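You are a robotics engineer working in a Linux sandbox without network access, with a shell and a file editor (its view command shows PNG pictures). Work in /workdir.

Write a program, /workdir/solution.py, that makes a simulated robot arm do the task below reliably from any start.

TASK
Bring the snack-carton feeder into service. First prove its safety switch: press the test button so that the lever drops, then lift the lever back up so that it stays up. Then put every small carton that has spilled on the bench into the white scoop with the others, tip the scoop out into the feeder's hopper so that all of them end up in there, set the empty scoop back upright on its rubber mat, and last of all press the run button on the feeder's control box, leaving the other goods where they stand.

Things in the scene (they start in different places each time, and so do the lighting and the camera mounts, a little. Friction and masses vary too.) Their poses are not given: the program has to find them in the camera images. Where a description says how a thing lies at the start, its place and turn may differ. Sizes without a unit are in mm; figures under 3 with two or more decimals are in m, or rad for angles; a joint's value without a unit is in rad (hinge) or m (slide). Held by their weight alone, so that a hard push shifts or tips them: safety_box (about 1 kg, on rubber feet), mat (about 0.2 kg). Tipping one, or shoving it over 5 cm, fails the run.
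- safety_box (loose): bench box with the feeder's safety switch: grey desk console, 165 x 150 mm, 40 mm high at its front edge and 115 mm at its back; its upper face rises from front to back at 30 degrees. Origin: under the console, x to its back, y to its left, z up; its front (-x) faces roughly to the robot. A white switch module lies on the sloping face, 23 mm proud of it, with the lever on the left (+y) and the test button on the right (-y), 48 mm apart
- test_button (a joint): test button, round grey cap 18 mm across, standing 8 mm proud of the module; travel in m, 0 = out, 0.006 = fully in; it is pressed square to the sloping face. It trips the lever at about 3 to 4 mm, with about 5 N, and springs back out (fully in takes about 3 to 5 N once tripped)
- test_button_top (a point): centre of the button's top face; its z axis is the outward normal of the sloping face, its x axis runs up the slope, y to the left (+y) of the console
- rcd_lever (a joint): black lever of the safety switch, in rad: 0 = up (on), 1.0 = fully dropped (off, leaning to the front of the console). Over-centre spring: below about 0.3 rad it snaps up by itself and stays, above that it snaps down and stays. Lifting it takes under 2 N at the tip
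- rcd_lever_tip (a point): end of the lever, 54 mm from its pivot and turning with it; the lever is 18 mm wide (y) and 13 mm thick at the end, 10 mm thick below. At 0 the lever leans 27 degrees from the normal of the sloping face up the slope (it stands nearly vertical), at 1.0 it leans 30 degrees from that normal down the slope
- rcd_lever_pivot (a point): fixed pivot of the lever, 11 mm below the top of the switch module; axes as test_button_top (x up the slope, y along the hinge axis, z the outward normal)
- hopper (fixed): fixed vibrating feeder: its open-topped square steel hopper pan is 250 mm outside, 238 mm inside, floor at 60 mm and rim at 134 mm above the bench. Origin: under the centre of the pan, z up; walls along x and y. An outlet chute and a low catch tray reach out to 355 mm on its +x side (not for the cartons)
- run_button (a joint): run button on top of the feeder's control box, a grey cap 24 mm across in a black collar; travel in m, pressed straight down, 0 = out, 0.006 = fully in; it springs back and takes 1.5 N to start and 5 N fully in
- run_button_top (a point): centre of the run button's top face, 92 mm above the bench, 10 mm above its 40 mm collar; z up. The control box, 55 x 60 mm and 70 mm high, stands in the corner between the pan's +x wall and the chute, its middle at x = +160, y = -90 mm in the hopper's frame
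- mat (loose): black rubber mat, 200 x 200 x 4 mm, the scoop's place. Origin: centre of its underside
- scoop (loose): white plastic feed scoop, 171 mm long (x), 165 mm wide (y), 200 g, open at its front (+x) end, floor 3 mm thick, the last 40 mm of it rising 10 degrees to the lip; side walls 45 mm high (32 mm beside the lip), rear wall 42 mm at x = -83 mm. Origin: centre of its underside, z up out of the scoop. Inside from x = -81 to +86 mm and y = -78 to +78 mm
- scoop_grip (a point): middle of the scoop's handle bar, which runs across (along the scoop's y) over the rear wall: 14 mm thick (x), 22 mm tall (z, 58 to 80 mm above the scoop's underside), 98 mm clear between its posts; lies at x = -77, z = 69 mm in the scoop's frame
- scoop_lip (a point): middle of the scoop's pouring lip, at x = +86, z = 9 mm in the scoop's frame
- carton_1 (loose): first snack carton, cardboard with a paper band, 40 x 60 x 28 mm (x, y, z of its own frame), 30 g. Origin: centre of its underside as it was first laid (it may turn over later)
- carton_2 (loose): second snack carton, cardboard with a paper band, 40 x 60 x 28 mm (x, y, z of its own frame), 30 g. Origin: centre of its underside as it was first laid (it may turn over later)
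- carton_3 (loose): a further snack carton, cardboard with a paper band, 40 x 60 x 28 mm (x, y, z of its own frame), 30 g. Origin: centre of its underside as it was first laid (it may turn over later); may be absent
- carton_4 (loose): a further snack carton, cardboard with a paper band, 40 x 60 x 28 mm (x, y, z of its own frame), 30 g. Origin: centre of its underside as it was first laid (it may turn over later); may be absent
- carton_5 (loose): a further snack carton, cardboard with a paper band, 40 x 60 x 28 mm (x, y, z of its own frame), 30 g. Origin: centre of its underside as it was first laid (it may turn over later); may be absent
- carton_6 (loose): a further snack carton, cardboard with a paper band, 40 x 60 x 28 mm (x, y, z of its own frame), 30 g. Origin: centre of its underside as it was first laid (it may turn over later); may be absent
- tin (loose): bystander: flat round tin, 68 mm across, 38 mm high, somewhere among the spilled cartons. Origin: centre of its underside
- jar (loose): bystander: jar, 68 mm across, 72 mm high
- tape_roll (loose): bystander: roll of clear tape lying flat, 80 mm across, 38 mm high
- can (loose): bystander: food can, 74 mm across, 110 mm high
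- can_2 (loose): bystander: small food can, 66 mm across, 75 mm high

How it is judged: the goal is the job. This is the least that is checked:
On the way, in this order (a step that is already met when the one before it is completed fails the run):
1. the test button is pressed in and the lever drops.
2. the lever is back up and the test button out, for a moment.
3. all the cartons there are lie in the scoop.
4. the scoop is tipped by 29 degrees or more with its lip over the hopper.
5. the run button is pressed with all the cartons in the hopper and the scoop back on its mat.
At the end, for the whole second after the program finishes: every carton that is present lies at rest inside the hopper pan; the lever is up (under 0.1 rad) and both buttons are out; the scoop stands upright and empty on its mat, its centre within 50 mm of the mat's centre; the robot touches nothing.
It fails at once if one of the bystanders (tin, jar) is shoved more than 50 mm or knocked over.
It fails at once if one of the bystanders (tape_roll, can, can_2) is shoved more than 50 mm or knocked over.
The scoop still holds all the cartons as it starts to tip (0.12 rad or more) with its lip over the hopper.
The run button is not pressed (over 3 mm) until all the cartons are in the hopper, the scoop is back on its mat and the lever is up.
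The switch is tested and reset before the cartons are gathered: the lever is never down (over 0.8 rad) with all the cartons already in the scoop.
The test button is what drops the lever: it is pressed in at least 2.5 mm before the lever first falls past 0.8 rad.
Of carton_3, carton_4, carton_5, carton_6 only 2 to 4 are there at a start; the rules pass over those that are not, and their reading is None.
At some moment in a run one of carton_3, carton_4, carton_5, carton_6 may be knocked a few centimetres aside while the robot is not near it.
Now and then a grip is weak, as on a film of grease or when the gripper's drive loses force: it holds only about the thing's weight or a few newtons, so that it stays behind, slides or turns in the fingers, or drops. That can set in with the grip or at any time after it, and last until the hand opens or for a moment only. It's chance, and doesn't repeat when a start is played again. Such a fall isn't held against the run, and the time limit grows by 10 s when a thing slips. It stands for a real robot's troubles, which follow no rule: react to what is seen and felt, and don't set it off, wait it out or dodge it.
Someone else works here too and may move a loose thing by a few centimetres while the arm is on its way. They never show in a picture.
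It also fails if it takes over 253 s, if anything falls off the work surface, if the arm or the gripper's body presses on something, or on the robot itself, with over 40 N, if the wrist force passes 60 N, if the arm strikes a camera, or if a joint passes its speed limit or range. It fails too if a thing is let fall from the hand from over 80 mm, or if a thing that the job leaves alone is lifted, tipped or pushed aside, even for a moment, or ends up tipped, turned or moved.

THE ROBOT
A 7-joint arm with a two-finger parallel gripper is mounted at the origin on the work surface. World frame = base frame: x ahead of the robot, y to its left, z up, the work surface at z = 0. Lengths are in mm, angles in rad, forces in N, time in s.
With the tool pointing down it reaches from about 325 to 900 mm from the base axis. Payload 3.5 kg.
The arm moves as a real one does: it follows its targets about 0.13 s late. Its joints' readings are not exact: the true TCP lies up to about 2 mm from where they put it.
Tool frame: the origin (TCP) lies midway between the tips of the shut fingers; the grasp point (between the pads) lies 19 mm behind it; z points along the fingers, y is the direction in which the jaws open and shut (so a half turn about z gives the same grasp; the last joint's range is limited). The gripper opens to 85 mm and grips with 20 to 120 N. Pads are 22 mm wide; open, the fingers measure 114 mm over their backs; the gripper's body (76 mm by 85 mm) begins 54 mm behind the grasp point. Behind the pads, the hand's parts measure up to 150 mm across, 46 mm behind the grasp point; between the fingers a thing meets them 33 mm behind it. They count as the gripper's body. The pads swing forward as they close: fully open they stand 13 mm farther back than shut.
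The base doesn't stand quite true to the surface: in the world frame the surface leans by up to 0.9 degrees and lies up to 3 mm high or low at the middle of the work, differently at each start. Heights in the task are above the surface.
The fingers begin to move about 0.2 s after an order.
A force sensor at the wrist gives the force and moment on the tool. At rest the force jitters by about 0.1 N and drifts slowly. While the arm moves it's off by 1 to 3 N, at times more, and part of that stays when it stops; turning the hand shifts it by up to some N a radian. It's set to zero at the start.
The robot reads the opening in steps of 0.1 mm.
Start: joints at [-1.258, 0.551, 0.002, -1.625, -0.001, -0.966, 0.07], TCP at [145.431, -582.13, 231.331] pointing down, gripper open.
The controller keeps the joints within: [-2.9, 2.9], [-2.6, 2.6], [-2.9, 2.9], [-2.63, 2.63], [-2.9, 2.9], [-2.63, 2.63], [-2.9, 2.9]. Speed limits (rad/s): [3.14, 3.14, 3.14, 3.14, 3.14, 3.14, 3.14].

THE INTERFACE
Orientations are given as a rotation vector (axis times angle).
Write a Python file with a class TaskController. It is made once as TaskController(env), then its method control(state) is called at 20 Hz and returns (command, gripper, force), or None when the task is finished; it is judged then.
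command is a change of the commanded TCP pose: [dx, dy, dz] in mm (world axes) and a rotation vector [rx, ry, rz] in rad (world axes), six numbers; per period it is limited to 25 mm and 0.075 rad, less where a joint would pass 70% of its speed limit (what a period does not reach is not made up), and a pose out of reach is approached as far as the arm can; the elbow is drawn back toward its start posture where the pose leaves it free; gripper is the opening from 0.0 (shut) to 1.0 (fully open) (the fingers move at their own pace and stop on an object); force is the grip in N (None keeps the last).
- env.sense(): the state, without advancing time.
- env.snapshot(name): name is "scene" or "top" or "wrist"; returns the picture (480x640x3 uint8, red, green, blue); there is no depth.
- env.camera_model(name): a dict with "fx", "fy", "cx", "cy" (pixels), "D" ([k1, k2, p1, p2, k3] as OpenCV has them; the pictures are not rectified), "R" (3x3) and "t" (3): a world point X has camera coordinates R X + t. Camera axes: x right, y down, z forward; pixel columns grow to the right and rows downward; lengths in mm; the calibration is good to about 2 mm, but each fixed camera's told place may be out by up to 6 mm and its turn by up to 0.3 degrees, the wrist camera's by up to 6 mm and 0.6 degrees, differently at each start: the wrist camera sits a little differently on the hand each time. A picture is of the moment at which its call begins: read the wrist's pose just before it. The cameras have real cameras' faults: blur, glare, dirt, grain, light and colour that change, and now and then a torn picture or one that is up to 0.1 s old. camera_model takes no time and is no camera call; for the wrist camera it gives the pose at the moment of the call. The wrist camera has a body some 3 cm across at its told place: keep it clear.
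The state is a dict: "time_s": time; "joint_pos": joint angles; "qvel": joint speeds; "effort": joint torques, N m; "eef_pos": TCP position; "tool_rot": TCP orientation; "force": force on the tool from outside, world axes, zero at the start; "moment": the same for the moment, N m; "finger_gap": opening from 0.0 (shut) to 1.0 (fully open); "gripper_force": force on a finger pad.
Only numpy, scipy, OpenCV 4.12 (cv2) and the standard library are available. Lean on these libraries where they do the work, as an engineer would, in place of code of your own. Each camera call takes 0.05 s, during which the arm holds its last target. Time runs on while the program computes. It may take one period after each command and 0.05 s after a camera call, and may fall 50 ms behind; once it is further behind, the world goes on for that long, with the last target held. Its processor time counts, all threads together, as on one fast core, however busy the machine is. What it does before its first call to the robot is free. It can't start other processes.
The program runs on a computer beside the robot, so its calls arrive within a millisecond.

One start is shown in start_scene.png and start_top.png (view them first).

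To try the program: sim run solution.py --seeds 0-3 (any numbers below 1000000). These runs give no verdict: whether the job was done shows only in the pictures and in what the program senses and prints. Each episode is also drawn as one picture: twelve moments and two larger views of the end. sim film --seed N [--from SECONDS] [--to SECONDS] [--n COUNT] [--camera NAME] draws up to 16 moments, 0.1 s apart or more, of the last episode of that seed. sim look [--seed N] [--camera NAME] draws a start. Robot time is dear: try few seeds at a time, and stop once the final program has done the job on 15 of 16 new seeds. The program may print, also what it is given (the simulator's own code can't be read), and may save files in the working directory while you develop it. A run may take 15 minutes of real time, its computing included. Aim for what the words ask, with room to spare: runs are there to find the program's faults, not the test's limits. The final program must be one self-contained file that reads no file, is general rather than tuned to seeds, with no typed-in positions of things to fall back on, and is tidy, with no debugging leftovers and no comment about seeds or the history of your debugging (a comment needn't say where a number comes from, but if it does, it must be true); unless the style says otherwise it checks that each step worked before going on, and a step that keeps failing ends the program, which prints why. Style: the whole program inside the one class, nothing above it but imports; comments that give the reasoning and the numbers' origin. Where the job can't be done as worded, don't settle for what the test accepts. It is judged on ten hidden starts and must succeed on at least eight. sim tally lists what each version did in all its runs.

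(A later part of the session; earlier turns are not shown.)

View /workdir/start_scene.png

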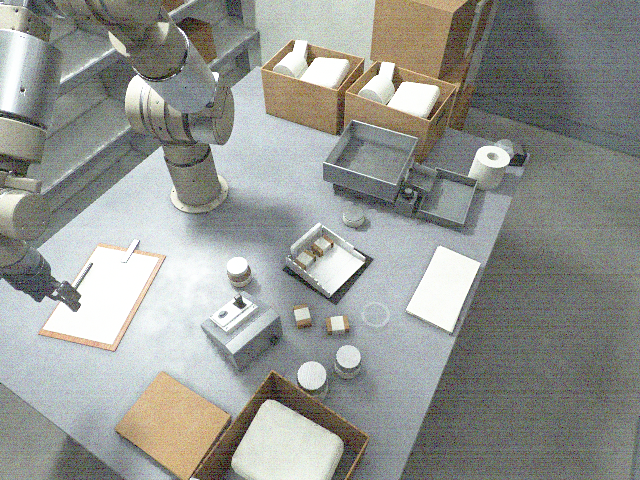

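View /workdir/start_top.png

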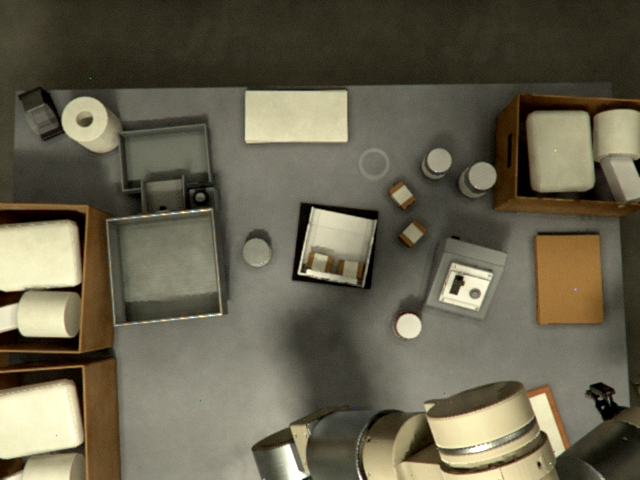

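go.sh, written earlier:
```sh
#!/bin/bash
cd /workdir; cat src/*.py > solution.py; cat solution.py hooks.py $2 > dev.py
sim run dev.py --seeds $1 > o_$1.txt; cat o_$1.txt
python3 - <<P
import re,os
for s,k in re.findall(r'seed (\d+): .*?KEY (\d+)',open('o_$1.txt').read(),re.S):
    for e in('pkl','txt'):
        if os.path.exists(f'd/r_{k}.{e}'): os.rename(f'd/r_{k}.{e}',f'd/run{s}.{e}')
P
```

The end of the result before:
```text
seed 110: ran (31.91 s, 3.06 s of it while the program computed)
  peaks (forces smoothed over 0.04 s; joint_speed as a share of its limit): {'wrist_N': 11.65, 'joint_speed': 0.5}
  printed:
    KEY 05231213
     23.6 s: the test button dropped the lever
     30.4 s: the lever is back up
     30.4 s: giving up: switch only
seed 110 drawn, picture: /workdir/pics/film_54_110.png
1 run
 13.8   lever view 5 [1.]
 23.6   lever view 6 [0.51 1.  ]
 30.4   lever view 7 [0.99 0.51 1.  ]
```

```bash
cd /workdir && cat > h_g.py <<'E'

_B2=TaskController
class TaskController(_B2):
    def pour(s):
        sc=s.poses['scoop']
        yield from s.look_at_scoop(s.nearest_yaw(sc,sc[3],np.pi/2))
        raise s.Failure("gather only")
E
./go.sh 108 h_g.py; grep -nE "SAY|place|cartons|grasp|fit scoop" d/run108.txt | cut -c1-260; cat show.py
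```

```text
seed 108: ran (128.99 s, 12.69 s of it while the program computed)
  peaks (forces smoothed over 0.04 s; joint_speed as a share of its limit): {'wrist_N': 13.3, 'joint_speed': 0.51}; upsets: ['carton_3 was moved 27 mm at 30.4 s', 'carton_4 knocked at 61.4 s']
  printed:
    KEY 05428218
     22.6 s: the test button dropped the lever
     29.6 s: the lever is back up
     60.5 s: put a carton in the scoop
     77.9 s: put a carton in the scoop
     96.8 s: put a carton in the scoop
    118.0 s: put a carton in the scoop
    126.8 s: giving up: gather only
seed 108 drawn, picture: /workdir/pics/film_55_108.png
1 run
13: 22.6   SAY the test button dropped the lever
17: 29.6   SAY the lever is back up
18: 31.9   fit scoop [8] [644.85  -8.22   8.49] [ 5.85 -0.45  0.19] share 0.98
19: 33.5   fit scoop [9] [644.21  -8.14   7.51] [ 5.84 -0.8   0.16] share 1.00
20: 33.5   fit scoop [8, 9] [644.18  -8.09   7.26] [ 5.86 -0.66  0.39] share 0.96 [-0.22  5.65  3.57  0.25  0.08  0.03]
26: 39.1   cartons top 13 z0.7 ['555,-275,42d h28:0.89', '640,-185,172d h28:0.87', '460,-145,138d h28:0.86', '480,-10,100d h28:0.85', '565,8,78d h40:0.67']
27: 39.1   cartons scene 14 z0.7 ['555,-275,42d h28:0.92', '640,-185,172d h28:0.91', '460,-145,137d h28:0.91', '478,-8,103d h28:0.90', '838,-475,0d h60:0.62', '840,-478,-2d h28:0.71']
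28: 39.1   cartons top 13 z11.3 ['594,24,9d h40:0.84', '599,-51,5d h40:0.84', '527,4,107d h28:0.67']
30: 45.2   cartons wrist 15 z-0.4 ['642,-185,172d h28:0.94', '556,-274,40d h28:0.93', '460,-143,137d h28:0.91']
31: 45.2   cartons wrist 16 z-0.4 ['558,-274,42d h28:0.94', '644,-185,172d h28:0.91', '468,-150,135d h40:0.75']
33: 45.2   grasp [ 558.   -273.5     6.67] yaw 5.44 lean 0.00 w 40 open 60 room 18.1
34: 48.3   cartons wrist 17 z-0.4 ['558,-274,42d h28:0.95']
37: 55.1   fit scoop [18] [643.92  -8.3    7.55] [ 5.88 -0.68  0.39] share 0.99
38: 55.1   cartons wrist 18 z11.6 ['596,-50,7d h28:0.92', '593,25,7d h28:0.90']
39: 55.1   place [ -7.63 -41.79  34.12]
42: 60.5   SAY put a carton in the scoop
43: 64.4   cartons wrist 19 z0.9 ['643,-186,170d h28:0.91']
44: 64.4   cartons wrist 20 z0.9 ['642,-185,172d h28:0.94']
46: 64.4   grasp [ 641.5 -185.     8. ] yaw 4.57 lean 0.00 w 40 open 60 room 45.8
47: 66.6   cartons wrist 21 z0.9 ['642,-185,172d h28:0.94']
50: 73.1   fit scoop [22] [643.92  -8.3    7.86] [ 5.78 -0.69  0.38] share 1.00
51: 73.1   cartons wrist 22 z11.9 ['596,-50,7d h28:0.92', '653,-11,17d h28:0.90', '593,25,7d h28:0.90']
52: 73.1   place [52.28 42.15 30.8 ]
55: 77.9   SAY put a carton in the scoop
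56: 82.1   cartons wrist 23 z-1.1 ['462,-144,138d h28:0.91', '482,-7,102d h28:0.90']
57: 82.1   cartons wrist 24 z-1.1 ['462,-145,137d h28:0.94', '482,-8,102d h28:0.90']
59: 82.1   grasp [ 461.5  -145.      6.06] yaw 3.96 lean 0.00 w 40 open 60 room 69.1
60: 84.5   cartons wrist 25 z-1.1 ['462,-146,135d h28:0.95']
63: 91.2   fit scoop [26] [643.87  -8.02   8.04] [ 5.85 -0.7   0.38] share 1.00
64: 91.2   cartons wrist 26 z12.0 ['597,-50,7d h28:0.92', '593,23,7d h28:0.89', '653,-11,15d h28:0.89', '686,38,3d h28:0.88']
65: 91.2   place [ 58.28 -41.85  31.88]
68: 96.8   SAY put a carton in the scoop
69:101.0   cartons wrist 27 z-0.3 ['480,-8,102d h28:0.93']
70:101.0   cartons wrist 28 z-0.3 ['480,-9,102d h28:0.94']
72:101.0   grasp [480.5   -9.     6.79] yaw 6.48 lean 0.00 w 40 open 60 room 35.9
73:104.7   cartons wrist 29 z-0.3 ['479,-9,102d h28:0.93']
76:112.3   fit scoop [30] [644.49  -8.2    8.24] [ 5.9  -0.71  0.38] share 0.99
77:112.3   cartons wrist 30 z12.2 ['593,23,7d h28:0.93', '686,38,5d h28:0.93', '652,-13,13d h28:0.91', '701,-46,12d h28:0.89', '598,-52,8d h28:0.88']
78:112.3   place [ 1.09 42.05 40.12]
81:118.0   SAY put a carton in the scoop
84:120.8   cartons top 32 z0.7 ['692,-292,62d h60:0.65', '622,-88,51d h40:0.64']
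85:120.8   cartons scene 33 z0.7 ['845,-475,93d h60:0.62']
86:124.3   cartons wrist 34 z0.7 []
87:126.8   fit scoop [35] [644.49  -8.22   8.38] [ 5.89 -0.72  0.38] share 1.00
88:126.8   cartons wrist 35 z12.4 ['700,-46,10d h28:0.93', '686,38,3d h28:0.93', '593,23,7d h28:0.92', '596,-52,5d h28:0.90', '652,-13,12d h28:0.87']
89:126.8   SAY giving up: gather only
from tv import *
def load(s):
    D=pickle.load(open(f'd/run{s}.pkl','rb')); c=new(); c.mount=D['mount']; c.poses=D['poses']; c.footings=D['footings']; V=[]
    for d in D['V']:
        v=c.make_view(d['name'],d['camera'],d['raw']); vars(v).update(d); V.append(v)
    return c,V,D['L']
def sheet(ims,n=3,f='a.png'):
    while len(ims)%n: ims.append(0*ims[0])
    cv2.imwrite(f,np.vstack([np.hstack(ims[i:i+n]) for i in range(0,len(ims),n)]))
if __name__=='__main__':
    c,V,L=load(sys.argv[1]); ims=[]
    for i in map(int,sys.argv[2:]):
        v=V[i]; im=draw(c,v,v.things,v.cartons,v.goods,1); cv2.putText(im,f'{v.i} t={v.t:.1f}',(5,470),0,.7,(0,255,255),2); ims.append(im)
    sheet(ims)
```

```bash
cd /workdir && cat src/*.py > solution.py; md5sum solution.py; awk 'length>112' solution.py; sed -n '/def look_at_lever/,/lever is back up/p' solution.py; sim run solution.py --seeds 112-115 2>&1 | tee final/112.txt
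```

```text
8859df37b24053cc6d2b2c4e78292bbc  solution.py
    def look_at_lever(self):
        """Measure the console again and return the shades where a dropped lever lies.

        The hand always takes the same pose over the pivot, so that glare and its own
        shadow fall alike and the shades can be compared.
        """
        for _ in range(3):
            turn, aim = self.pointing_down(self.poses["console"][3]), self.lever_point(0, 0)
            view = yield from self.look(aim, 240, turn)
            if not self.refind("console", view):
                self.refind("console", (yield from self.look(aim, 350, turn)))
            elif np.linalg.norm(self.lever_point(0, 0) - aim) < 4:
                points = [self.lever_point(1, radius, -3, aside)
                          for radius in range(22, 57, 2) for aside in range(-22, 19, 2)]
                return self.sample(view.grey, self.project(view, np.array(points)))
        raise self.Failure("lost sight of the console")

    def prove_switch(self):
        yield from self.survey("console", self.FACE[:3],
                               [(-1.2, -0.35, 300), (0, 0, 330), (np.pi / 2, 0.35, 260)])
        # The black lever can mirror a lamp, so it is judged by change, not by darkness.
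        up = yield from self.look_at_lever()

        # The hand stays upright (square to the face it could not reach a near console),
        # jaws along the slope so that it is narrow beside the lever, and moves along the
        # face's normal. The fingertips' uphill edge, 7 mm from the TCP, meets the cap.
        for _ in range(3):
            console = self.poses["console"]
            button = self.to_world(console, self.to_world(self.FACE, self.TEST_BUTTON) - (7, 0, 0))
            normal = self.axes(console) @ self.axes(self.FACE)[:, 2]
            yield from self.push_button(button, normal, self.pointing_down(console[3] + np.pi / 2))
            down = yield from self.look_at_lever()
            if np.corrcoef(up, down)[0, 1] < 0.9:  # near 1 if unchanged, under 0.75 if dropped (measured)
                break
        else:
            raise self.Failure("the test button does not drop the lever")
        self.say("the test button dropped the lever")

        # The side of the fingers follows the lever's tip along its arc, rising a little
        # faster so that friction cannot wedge it, to 0.15 rad: halfway from the snap to the stop.
        for _ in range(3):
            console = self.poses["console"]
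            back = self.axes(console)[:, 0]
            arc = [self.lever_point(angle, 54, 6.5) - 11 * back - overlap * self.UP
                   for angle, overlap in np.linspace((1.2, 15), (0.15, 9), 12)]
            yield from self.travel(arc[0] - 8 * back, self.pointing_down(console[3]))
            yield from self.feel(arc, 25, 8)
            yield from self.move(self.target - 10 * back + 5 * self.UP)
            _, like_up, like_down = np.corrcoef([(yield from self.look_at_lever()), up, down])[0]
            if like_up > like_down:
                break
        else:
            raise self.Failure("the lever does not stay up")
        self.say("the lever is back up")
seed 112: ran (153.59 s, 14.69 s of it while the program computed)
  peaks (forces smoothed over 0.04 s; joint_speed as a share of its limit): {'wrist_N': 13.28, 'joint_speed': 0.65}; upsets: ['carton_3 knocked at 48.4 s']
  printed:
     22.6 s: the test button dropped the lever
     29.3 s: the lever is back up
     60.1 s: put a carton in the scoop
     81.3 s: put a carton in the scoop
    103.3 s: put a carton in the scoop
    120.2 s: lifted the scoop, in which 5 cartons show
    126.1 s: tipped the scoop out
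    140.9 s: bench and scoop are clear, and 5 cartons show in the hopper
    149.6 s: pressed the run button 6.3 mm in
seed 113: ran (162.88 s, 14.58 s of it while the program computed)
  peaks (forces smoothed over 0.04 s; joint_speed as a share of its limit): {'wrist_N': 14.52, 'joint_speed': 0.54}
  printed:
     22.8 s: the test button dropped the lever
     29.9 s: the lever is back up
     56.9 s: put a carton in the scoop
     78.8 s: put a carton in the scoop
     94.3 s: the scoop is slipping
    131.0 s: lifted the scoop, in which 4 cartons show
    137.0 s: tipped the scoop out
    151.5 s: bench and scoop are clear, and 4 cartons show in the hopper
    158.9 s: pressed the run button 6.5 mm in
seed 114: ran (104.7 s, 10.45 s of it while the program computed)
  peaks (forces smoothed over 0.04 s; joint_speed as a share of its limit): {'wrist_N': 12.38, 'joint_speed': 0.7}; upsets: ['carton_3 knocked at 8.0 s']
  printed:
     22.8 s: the test button dropped the lever
     29.5 s: the lever is back up
     60.8 s: put a carton in the scoop
     81.3 s: put a carton in the scoop
     98.0 s: put a carton in the scoop
    103.4 s: giving up: the arm does not reach [ 802. -517.  329.]
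seed 115: ran (159.22 s, 14.67 s of it while the program computed)
  peaks (forces smoothed over 0.04 s; joint_speed as a share of its limit): {'wrist_N': 12.21, 'joint_speed': 0.5}; upsets: ['carton_3 knocked at 30.7 s']
  printed:
     22.5 s: the test button dropped the lever
     29.4 s: the lever is back up
     59.2 s: put a carton in the scoop
     78.8 s: put a carton in the scoop
     90.6 s: no firm grip on the carton
    110.7 s: put a carton in the scoop
    126.9 s: lifted the scoop, in which 5 cartons show
    132.6 s: tipped the scoop out
    146.7 s: bench and scoop are clear, and 4 cartons show in the hopper
    155.3 s: pressed the run button 6.2 mm in
seed 112 drawn, picture: /workdir/pics/film_59_112.png
seed 113 drawn, picture: /workdir/pics/film_59_113.png
seed 114 drawn, picture: /workdir/pics/film_59_114.png
seed 115 drawn, picture: /workdir/pics/film_59_115.png
4 run
```

View /workdir/pics/film_59_114.png

```bash
cd /workdir && sim film --seed 113 --from 93 --to 116 --n 16 --camera wrist; cp $(ls -t pics/part*113.png|head -1) a.png; sed -n 260,690p solution.py
```

View /workdir/a.png

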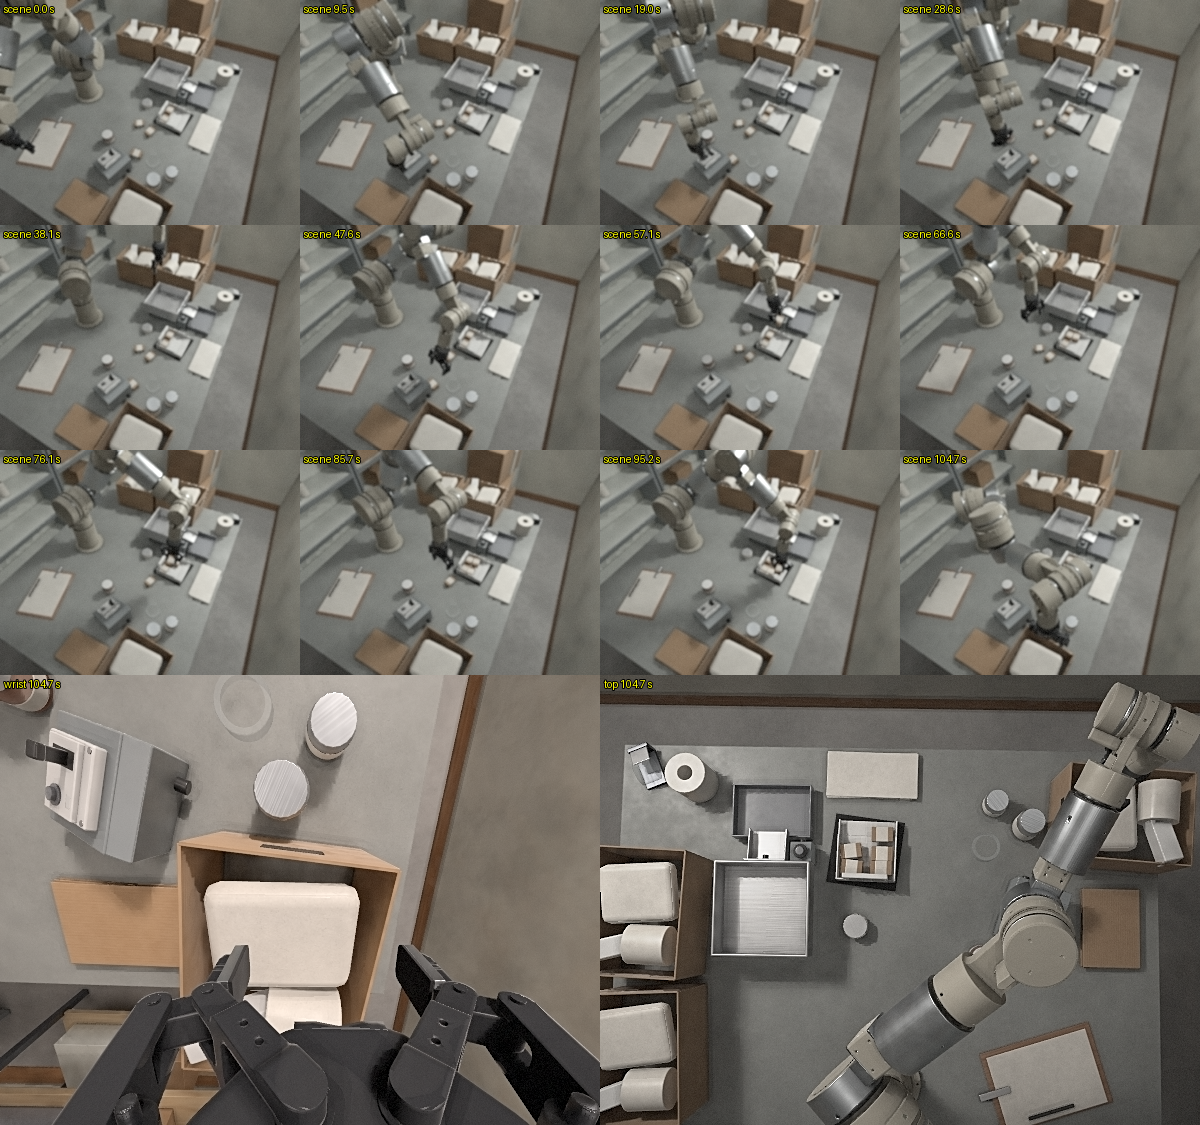

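```text
picture: /workdir/pics/part_5_113.png
                      rectangle(-84, -70, -61, 61, 80, 9, True)]
        # The rims shine; the catch tray's size is measured.
        cap = circle(self.RUN_BUTTON, 12, 16, True)
        hopper = np.r_[rectangle(-125, 125, -125, 125, 134, 20, True),
                       rectangle(-119, 119, -119, 119, 134, 25, False),
                       path([(205, -112, 35), (355, -112, 35), (355, 112, 35), (205, 112, 35)], 35),
                       path([(205, 108, 35), (351, 108, 35), (351, -108, 35), (205, -108, 35)], 35),
                       cap]
        return {"console": console, "scoop": scoop, "hopper": hopper, "cap": cap,
                "mat": rectangle(-100, 100, -100, 100, 4, 12, False)}

    # -------------------------------------------------------------- cameras

    def picture(self, name):
        """A view from a camera. The median of three pictures drops a torn one."""
        camera = self.env.camera_model(name)
        a, b, c = (self.env.snapshot(name) for _ in range(3))
        image = np.maximum(np.minimum(a, b), np.minimum(np.maximum(a, b), c))
        view = self.make_view(name, camera, image)
        if name == "wrist":
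            # Rows below the fingertips, or below a held carton, show the hand.
            state = self.env.sense()
            edge = [42, 0, -15] if self.holding else [17, 0, 0]
            edge = state["eef_pos"] + Rotation.from_rotvec(state["tool_rot"]).apply(edge)
            view.last_row = self.project(view, edge)[1]
        return view

    @staticmethod
    def make_view(name, camera, image):
        image = cv2.GaussianBlur(image.astype(np.float32), (0, 0), 0.7)
        return SimpleNamespace(name=name, camera=camera, image=image, last_row=478,
                               grey=cv2.cvtColor(image, cv2.COLOR_RGB2GRAY))

    def extrinsics(self, view, mount=None):
        """The told camera pose with the mount correction (shift, turn) applied."""
        mount = self.mount[view.name] if mount is None else mount
        turn = cv2.Rodrigues(mount[3:])[0]
        return turn @ view.camera["R"], turn @ view.camera["t"] + mount[:3]

    def eye(self, view):
        rotation, shift = self.extrinsics(view)
        return -rotation.T @ shift

    def project(self, view, points, mount=None):
        """Pixels of world points (cv2.projectPoints is too slow for whole grids)."""
        rotation, shift = self.extrinsics(view, mount)
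        camera = view.camera
        seen = points @ rotation.T + shift
        depth = np.maximum(seen[..., 2], 1.0)
        x, y = seen[..., 0] / depth, seen[..., 1] / depth
        k1, k2, p1, p2, k3 = camera["D"]
        r2 = x * x + y * y
        gain = 1 + r2 * (k1 + r2 * (k2 + r2 * k3)) + 2 * (p1 * y + p2 * x)
        return np.stack([(x * gain + p2 * r2) * camera["fx"] + camera["cx"],
                         (y * gain + p1 * r2) * camera["fy"] + camera["cy"]], axis=-1)

    @staticmethod
    def in_view(view, pixels):
        return ((pixels[..., 0] > 1) & (pixels[..., 0] < 638)
                & (pixels[..., 1] > 1) & (pixels[..., 1] < view.last_row))

    @staticmethod
    def sample(image, pixels):
        return map_coordinates(image, [pixels[..., 1], pixels[..., 0]], order=1, mode="nearest")

    @staticmethod
    def grid(centre, half, cell):
        """Level grid about a point; rows run along x and columns along y."""
        nx, ny = np.ceil(np.broadcast_to(half, 2) / cell).astype(int)
        return np.moveaxis(np.mgrid[-nx:nx + 1, -ny:ny + 1], 0, -1) * cell + np.asarray(centre[:2])

    def plan_view(self, view, image, grid, z):
        """The image resampled on a level grid at height z, and where that is seen."""
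        pixels = self.project(view, np.dstack([grid, np.full(grid.shape[:2], z)]))
        plan = cv2.remap(image, pixels.astype(np.float32), None, cv2.INTER_LINEAR,
                         borderMode=cv2.BORDER_REPLICATE)
        return plan, self.in_view(view, pixels)

    def plan_edges(self, view, grid, z):
        """Plan-view gradient, squashed toward unit length so that lighting matters little."""
        plan, seen = self.plan_view(view, view.grey, grid, z)
        plan = np.log(cv2.GaussianBlur(plan, (0, 0), 0.7) + 15)
        along_x = cv2.Sobel(plan, cv2.CV_32F, 0, 1, scale=1 / 8)
        along_y = cv2.Sobel(plan, cv2.CV_32F, 1, 0, scale=1 / 8)
        scale = seen / (np.hypot(along_x, along_y) + 0.025)
        return along_x * scale, along_y * scale

    # ------------------------------------------------- finding rigid things

    GOOD_FIT = 0.55  # share of edges met; a right fit has about 0.7 or more, a wrong one under 0.4
    FREE = np.array([20, 20, 4, 0.1, 0.008, 0.008])  # height and lean within the bench's tolerance
    SLIDING = np.array([20, 20, 0.5, 0.1, 0.001, 0.001])  # height already known

    def search(self, name, views, centre, half, yaws, cell):
        """Best pose of an edge model, and its score, on a grid of places and turns about a pose."""
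        lean = self.axes(np.r_[0, 0, 0, 0, centre[4:]])
        model = (self.models[name].reshape(-1, 3) @ lean.T).reshape(-1, 6)
        pad = int(np.hypot(model[:, 0], model[:, 1]).max() / cell) + 2
        grid = self.grid(centre, np.add(half, pad * cell), cell)
        nx, ny = np.subtract(grid.shape[:2], 2 * pad)
        levels = np.round(model[:, 2] / 6) * 6
        layers = [{z: self.plan_edges(view, grid, centre[2] + z) for z in set(levels)}
                  for view in views]
        best_score, best_pose = -np.inf, None
        for yaw in yaws:
            turn = self.axes([0, 0, 0, yaw, 0, 0])[:2]
            offsets = np.round(model[:, :3] @ turn.T / cell).astype(int) + pad
            tangents = (model[:, 3:] @ turn.T).tolist()
            total = 0
            for layer in layers:
                score = np.zeros((nx, ny), np.float32)
                for (i, j), (tx, ty), z in zip(offsets, tangents, levels):
                    along_x, along_y = layer[z]
                    score += tx * along_y[i:i + nx, j:j + ny] - ty * along_x[i:i + nx, j:j + ny]
                # Two cameras may disagree by several mm, so let each slide by a cell or two.
                if len(views) > 1:
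                    score = 0.8 * cv2.dilate(score, np.ones((5, 5))) + 0.2 * score
                total = total + score / (len(model) * len(views))
            i, j = np.unravel_index(total.argmax(), total.shape)
            if total[i, j] > best_score:
                best_score = total[i, j]
                best_pose = np.r_[grid[i + pad, j + pad], centre[2], yaw, centre[4:]]
        return best_pose, best_score

    def match_edges(self, model, pose, view, reach):
        """Model points with an edge within reach pixels: the points, edge pixels and normals."""
        pixels = self.project(view, self.to_world(pose, model[:, :3]))
        ahead = self.project(view, self.to_world(pose, model[:, :3] + model[:, 3:])) - pixels
        normals = np.c_[ahead[:, 1], -ahead[:, 0]] / np.linalg.norm(ahead, axis=1, keepdims=True)
        steps = np.arange(-reach - 1, reach + 1.01, 0.25)
        profile = self.sample(view.grey, pixels[:, None] + steps[:, None] * normals[:, None])
        rise, steps = profile[:, 8:] - profile[:, :-8], steps[4:-4]
        peaks = np.zeros(rise.shape, bool)
        peaks[:, 1:-1] = (rise[:, 1:-1] >= rise[:, :-2]) & (rise[:, 1:-1] > rise[:, 2:])
        peaks &= rise > 2 + 0.03 * profile.mean(axis=1, keepdims=True)
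        chosen = (peaks * rise * (1 - 0.6 * np.abs(steps) / reach)).argmax(axis=1)
        keep = peaks.any(axis=1) & self.in_view(view, pixels)
        return model[keep, :3], (pixels + steps[chosen, None] * normals)[keep], normals[keep]

    def share(self, model, pose, view):
        """Share of a model's points in view that lie on an image edge."""
        in_view = self.in_view(view, self.project(view, self.to_world(pose, model[:, :3]))).sum()
        return len(self.match_edges(model, pose, view, 1.5)[0]) / max(in_view, 0.3 * len(model))

    def fit(self, name, pose, views, spread, sightings=None):
        """Refine a pose on image edges. Returns it and the least share of edges met in a view.

        spread says how far each pose number is expected to move. Given
        sightings, the pose as each view alone has it, the wrist camera's mount is
        refined too, and kept if the fit is good.
        """
        calibrate = sightings is not None
        model, camera = self.models[name], views[0].name
        pose0, mount0 = pose, self.mount[camera]
        mount_spread = np.linalg.cholesky(self.mount_covariance)

        def unpack(x):
            return pose0 + x[:6] * spread, mount0 + mount_spread @ x[7:] if calibrate else mount0

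        def residuals(x, matches):
            # x[6] lets bright things look a fraction of a pixel too large (bloom).
            trial, mount = unpack(x)
            misses = np.concatenate([
                ((self.project(view, self.to_world(trial, points), mount) - found) * normals).sum(1)
                for view, (points, found, normals) in zip(views, matches)]) + 0.2 * x[6]
            return np.r_[np.sign(misses) * np.sqrt(np.log1p(misses ** 2)), x]  # Cauchy loss

        x = np.zeros(13 if calibrate else 7)
        for reach in (2.5, 3, 2) if calibrate else (5, 3, 2):
            matches = [self.match_edges(model, seen, view, reach)
                       for view, seen in zip(views, sightings or [pose] * len(views))]
            sightings = None
            result = least_squares(residuals, x, args=(matches,), max_nfev=40, ftol=1e-4)
            x = result.x
            pose, self.mount[camera] = unpack(x)
        share = min(self.share(model, pose, view) for view in views)
        if calibrate and share > self.GOOD_FIT:
            left = np.linalg.inv(result.jac.T @ result.jac)[7:, 7:]
            self.mount_covariance = mount_spread @ left @ mount_spread.T
        else:
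            self.mount[camera] = mount0
        return pose, share

    # -------------------------------------------- finding cartons and goods

    # Size along x, y, z of a carton lying flat, on its side or on its end, and
    # the axis that its paper band goes round.
    RESTS = (((40, 60, 28), 1), ((28, 60, 40), 1), ((40, 28, 60), 2))
    BAND = 34  # width of the paper band (measured)
    CORNERS = np.array(list(itertools.product((-0.5, 0.5), repeat=3)))

    def cardboard(self, view, grid, z, cell, faintest):
        """Plan view, 0 to 1, of what is more orange than the bench."""
        plan, seen = self.plan_view(view, view.image, grid, z)
        if not seen.any():
            return np.zeros(seen.shape, np.float32)
        plan = cv2.GaussianBlur(plan, (0, 0), 0.7)
        excess = []
        for channel, cap in ((0, 0.1), (1, 0.06)):  # red over blue, green over blue
            total = plan[..., channel] + plan[..., 2] + 20
            ratio = (plan[..., channel] - plan[..., 2]) / total
            # A median over 150 mm is the bench's own tint; capped, so a big box stays orange.
            coarse = cv2.resize(ratio, None, fx=cell / 6, fy=cell / 6, interpolation=cv2.INTER_AREA)
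            tint = cv2.medianBlur(np.clip(coarse * 300 + 100.5, 0, 255).astype(np.uint8), 25)
            tint = cv2.resize((tint.astype(np.float32) - 100) / 300, seen.shape[::-1])
            excess.append((ratio - np.minimum(tint, np.percentile(tint[seen], 25) + cap)) * total)
        # Overexposure puts red halos in nearby shadows. Cardboard has green as well, and dark
        # places count less, except for the oblique camera, which sees the cartons' shaded sides.
        level = plan[..., 0] + plan[..., 2] + 20
        if view.name != "scene":
            level = (level + np.median(level[seen])) / 2
        orange = np.minimum(excess[0], 2.4 * excess[1]) / level * seen
        # Glare washes the contrast from 0.3 down to 0.04, so the cut is at half of the nearby peak.
        peak = cv2.dilate(cv2.blur(orange, (3, 3)), np.ones((int(30 / cell) | 1,) * 2))
        return np.clip((orange / np.maximum(peak, faintest) - 0.35) / 0.3, 0, 1)

    def carton_template(self, rest, yaw, eye, level, radius, cell):
        """Plan view, at height level, of a carton's bare ends and of its outline plus a margin.

        eye is the camera's place as seen from under the carton's middle.
        """
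        size, axis = np.array(rest[0], float), rest[1]
        turn = cv2.Rodrigues(np.array([0, 0, yaw], float))[0]
        ends = np.zeros((2 * radius + 1,) * 2, np.uint8)
        whole = ends.copy()
        # Paint the far end, the band and the near end, in that order.
        near = np.copysign((60 + self.BAND) / 4, eye @ turn[:, axis])
        end = (60 - self.BAND) / 2
        for offset, length, colour in ((-near, end, 1), (0, self.BAND, 0), (near, end, 1)):
            corners = self.CORNERS * size
            corners[:, axis] = self.CORNERS[:, axis] * length + offset
            corners[:, :2] -= self.CORNERS[:, :2] * cell * 0.8  # filling adds a border
            corners = corners @ turn.T + [0, 0, size[2] / 2]
            flat = eye[:2] + (corners[:, :2] - eye[:2]) * (eye[2] - level) / (eye[2] - corners[:, 2:])
            hull = cv2.convexHull(np.round((flat[:, ::-1] / cell + radius) * 16).astype(np.int32))
            cv2.fillConvexPoly(ends, hull, colour, shift=4)
            cv2.fillConvexPoly(whole, hull, 1, shift=4)
        whole = cv2.dilate(whole, np.ones((int(8 / cell) | 1,) * 2))
        return ends.astype(np.float32), whole.astype(np.float32)

    def find_cartons(self, view, centre, half, least=0.62, wanted=lambda view, place: True, faintest=0.1):
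        """Cartons resting at the height of centre, scored by overlap (Dice) with a drawn carton."""
        cell = 1.5 if view.name == "wrist" else 2.5
        level, radius, play = 24, int(56 / cell), int(32 / cell)
        pad = radius + play
        grid = self.grid(centre, np.add(half, pad * cell), cell)
        mask = self.cardboard(view, grid, centre[2] + level, cell, faintest)

        # Close up, a part hidden by the pan's overhang (54 high) is not held against a match.
        # From afar the rest would be too few pixels to tell from a striped shadow.
        eye, hopper = self.eye(view), self.poses["hopper"]
        rise = (hopper[2] + 54 - centre[2] - level) / (eye[2] - centre[2] - level)
        at_pan = (grid + rise * (eye[:2] - grid) - hopper[:2]) @ self.axes(hopper)[:2, :2]
        hidden = np.float32((np.abs(at_pan).max(axis=2) < 125) & (rise > 0))
        mask *= 1 - hidden
        # A carton on its end is just an orange patch, which in faint colour could be anything.
        rests = self.RESTS if faintest >= 0.1 else self.RESTS[:2]

        def match(row, column, rest, yaw):
            origin = np.r_[grid[row, column], centre[2]]
            ends, whole = self.carton_template(rest, yaw, eye - origin, level, radius, cell)
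            patch = np.s_[row - pad:row + pad + 1, column - pad:column + pad + 1]
            expected = ends.sum()
            if view.name == "wrist" and hidden[patch].any():
                excused = 0.9 * cv2.matchTemplate(hidden[patch], ends, cv2.TM_CCORR)
                expected = expected - np.minimum(excused, 0.4 * expected)
            dice = (2 * cv2.matchTemplate(mask[patch], ends, cv2.TM_CCORR)
                    / (cv2.matchTemplate(mask[patch], whole, cv2.TM_CCORR) + expected))
            i, j = np.unravel_index(dice.argmax(), dice.shape)
            # Lying flat is by far the likeliest.
            handicap = (0, 0.04, 0.14)[self.RESTS.index(rest)]
            row, column = row + i - play, column + j - play
            window = np.s_[row - radius:row + radius + 1, column - radius:column + radius + 1]
            pose = np.r_[grid[row, column], centre[2], yaw, 0, 0]
            return SimpleNamespace(pose=pose, rest=rest, size=np.array(rest[0], float),
                                   score=dice[i, j] - handicap, outline=whole, window=window)

        def best_match(row, column):
            best = max((match(row, column, rest, yaw) for rest in rests
                        for yaw in np.arange(12) * np.pi / 12), key=lambda c: c.score)
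            if best.score < least - 0.08:
                return best
            return max((match(row, column, best.rest, best.pose[3] + turn)
                        for turn in np.linspace(-0.15, 0.15, 11)), key=lambda c: c.score)

        # Touching cartons merge into one patch, so take the best, wipe it out and look again.
        cartons, matches, fresh = [], {}, set()
        while True:
            _, _, stats, centroids = cv2.connectedComponentsWithStats((mask > 0.5).astype(np.uint8))
            seeds = [(row, column) for area, (column, row) in zip(stats[1:, 4], centroids[1:].astype(int))
                     if 200 < area * cell ** 2 < 9000
                     and pad <= row < mask.shape[0] - pad and pad <= column < mask.shape[1] - pad
                     and wanted(view, np.r_[grid[row, column], centre[2]])]
            fresh |= set(seeds) - set(matches)
            matches = {seed: matches.get(seed) or best_match(*seed) for seed in seeds}
            seed = max(matches, key=lambda s: matches[s].score, default=None)
            if seed is None or matches[seed].score < least:
                return cartons
            best = matches.pop(seed)
            if seed in fresh or all(np.linalg.norm(c.pose - best.pose) > 80 for c in cartons):
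                cartons.append(best)
                mask[best.window] *= 1 - cv2.erode(best.outline, np.ones((3, 3)))
                fresh = set()

    # Radius and height of the visible top edge (measured), then of the whole thing:
    # tin, tape roll, jar or small can, can.
    GOODS = ((33, 36, 34, 38), (39.5, 35, 40, 38), (30, 72, 34, 75), (33.5, 107, 37, 110))

    def find_goods(self, views, centre, reach):
        """Round things near a point, best first, as (x, y, radius, top z, score)."""
        cell, found = 2.0, []
        grid = self.grid(centre, reach + 45, cell)
        near = np.linalg.norm(grid - centre[:2], axis=2) < reach
        offsets = self.grid((0, 0), 45, cell)
        distance = np.linalg.norm(offsets, axis=2)
        bearing = np.arctan2(offsets[..., 1], offsets[..., 0])
        for edge_radius, edge_height, radius, height in self.GOODS:
            # Doubled angles: an edge across the radius counts whichever side is brighter.
            cosine = sine = seen = 0
            for view in views:
                along_x, along_y = self.plan_edges(view, grid, centre[2] + edge_height)
                strength = np.hypot(along_x, along_y)
                cosine = cosine + (along_x ** 2 - along_y ** 2) / (strength + 1e-6)
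                sine = sine + 2 * along_x * along_y / (strength + 1e-6)
                seen = seen + np.float32(strength > 0)
            # Straight edges fill at most two of four directions, so the other two make the score.
            sectors = []
            for sector in range(4):
                arcs = np.exp(-((distance - edge_radius) / 1.5) ** 2) * (bearing // (np.pi / 4) % 4 == sector)
                arcs /= arcs.sum()
                sectors.append((cv2.filter2D(cosine, -1, arcs * np.cos(2 * bearing))
                                + cv2.filter2D(sine, -1, arcs * np.sin(2 * bearing)))
                               / np.maximum(cv2.filter2D(seen, -1, arcs), 0.6 * len(views)))
            score = np.sort(sectors, axis=0)[:2].mean(axis=0)
            peaks = near & (score == cv2.dilate(score, np.ones((25, 25)))) & (score > 0.25)
            found += [(*xy, radius, centre[2] + height, s) for xy, s in zip(grid[peaks], score[peaks])]
        goods = []
        for good in sorted(found, key=lambda g: -g[4]):
            # Of overlapping readings keep the best, and any that is nearly as good.
            if all(np.hypot(good[0] - g[0], good[1] - g[1]) > 62 or good[4] > 0.9 * g[4] for g in goods):
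                goods.append(good)
        return goods

    # ------------------------------------------------------------ clearances

    # Solids as (x0, x1, y0, y1, z0, z1) in each thing's frame. What the task
    # description does not give is estimated from pictures.
    SOLIDS = {
        "console": [(-83, 0, -75, 75, 0, 90), (-30, 83, -75, 75, 0, 118), (-60, 30, -50, 50, 0, 122),
                    (-25, -5, 14, 34, 0, 152), (83, 105, -60, 60, 0, 45)],  # lever; cable gland
        "hopper": [(-125, 125, -125, 125, 52, 134), (-105, 105, -105, 105, 0, 50),
                   (125, 215, -120, 60, 0, 95), (195, 355, -112, 112, 0, 40)],
        "scoop": [(-85, 40, 78, 83, 0, 45), (-85, 40, -83, -78, 0, 45), (40, 86, 78, 83, 0, 32),
                  (40, 86, -83, -78, 0, 32), (-85, -81, -83, 83, 0, 42), (-85, -70, -61, 61, 42, 80)],
        "mat": [(-100, 100, -100, 100, -10, 4)],
    }

    def solid(self, pose, bounds):
        """Distance from world points to a box."""
        low, high = np.reshape(bounds, (3, 2)).T

        def distance(points):
            beyond = np.abs(self.to_local(pose, points) - (low + high) / 2) - (high - low) / 2
            return np.linalg.norm(np.maximum(beyond, 0), axis=-1) + np.minimum(beyond.max(axis=-1), 0)
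        return distance

    def solids(self, *names):
        return [self.solid(self.poses[name], bounds) for name in names for bounds in self.SOLIDS[name]]

    def carton_solid(self, carton):
        x, y, z = carton.size
        return self.solid(carton.pose, (-x / 2, x / 2, -y / 2, y / 2, -50, z))

    @staticmethod
    def round_solid(good):
        x, y, radius, top, _ = good
        return lambda p: np.maximum(np.hypot(p[..., 0] - x, p[..., 1] - y) - radius, p[..., 2] - top)

    @staticmethod
    def pad_setback(gap):
        """How far the fingertips stand behind the TCP: they swing on an arc, 13 when fully open."""
        return 13 * (gap / 85) ** 2

    def hand_points(self, gap):
        """Points on the hand's outline in the tool frame."""
        half, back = gap / 2, self.pad_setback(gap)
        # (half width along x, reach along y, distance behind the TCP) up one finger:
        # pad, finger, knuckle (150 across when open), outer link; estimated between the given sizes.
        profile = np.array([(11, half + 8, back), (11, half + 8, back + 16), (12, half + 14.5, back + 20),
                            (13, half + 17, back + 38), (19, half + 32.5, back + 48), (19, 68, 90),
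                            (19, 68, 115)])
        finger = np.concatenate([np.linspace(a, b, 3)[:-1] for a, b in itertools.pairwise(profile)])
        fingers = [finger * (sx, sy, -1) for sx in (-1, 0, 1) for sy in (-1, 1)]
        around = np.arange(12) * np.pi / 6
        body = [np.c_[41 * np.cos(around), 45 * np.sin(around), np.full(12, -b)]
                for b in (73, 95, 120, 150, 185, 230)]
        camera = self.CORNERS * 42 + (73, -13, -142)  # its told place on the hand
        return np.concatenate([*fingers, *body, camera])

    def reachable(self, position, turn):
        """Whether the elbow and the last joint have range to spare for a tool pose.

        Lengths fitted to joint readings: shoulder 344 high, upper arm 526, forearm
        392, wrist to TCP 338. The elbow allows 266 to 918 from shoulder to wrist.
        """
        wrist = position - turn.apply([0, 0, 338]) - 344 * self.UP
        span = np.linalg.norm(wrist)
        yaw, *tilt = self.yaw_and_tilt(position, turn)
        upright = -self.wrist_turn(position, yaw)
        if not 320 < span < 895 or abs(upright) > self.WRIST_RANGE:
            return False
        # A marked lean turns the last joint further; this overstates it by 0.1 to 0.25 (measured).
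        pitch = np.arccos(wrist[2] / span) + np.arccos((392 ** 2 + span ** 2 - 526 ** 2) / (784 * span))
        forearm = Rotation.from_euler("ZY", [np.arctan2(wrist[1], wrist[0]), pitch])
        x, y, _ = turn.inv().apply(forearm.apply(self.UP))
        return np.linalg.norm(tilt) < 0.35 or abs(upright + self.wrap(np.arctan2(-y, x) - upright)) < 2.9

    def grasps(self, carton, leans, twists):
        """Grasps across either side. In a twisted one the jaws are not square to the carton."""
        now = self.yaw_and_tilt(self.target, self.target_turn)[0]
        for quarter, twist, slide in itertools.product(range(4), twists, (0, -1, 1)):
            square = carton.pose[3] + quarter * np.pi / 2
            yaw = square + twist
            length, width = carton.size[:2] if quarter % 2 == 0 else carton.size[1::-1]
            if abs(twist) * width > 19:  # the long way, a carton must be nearly square to fit
                continue
            pinch = (carton.pose[:3] + (carton.size[2] - 12) * self.UP
                     + slide * (length / 2 - 14) * np.array([np.cos(square), np.sin(square), 0]))
            # The jaws may turn it square or hold it as it lies; halfway is the best guess.
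            held = np.r_[pinch + Rotation.from_euler("z", twist / 2).apply(carton.pose[:3] - pinch),
                         carton.pose[3] + twist / 2, 0, 0]
```

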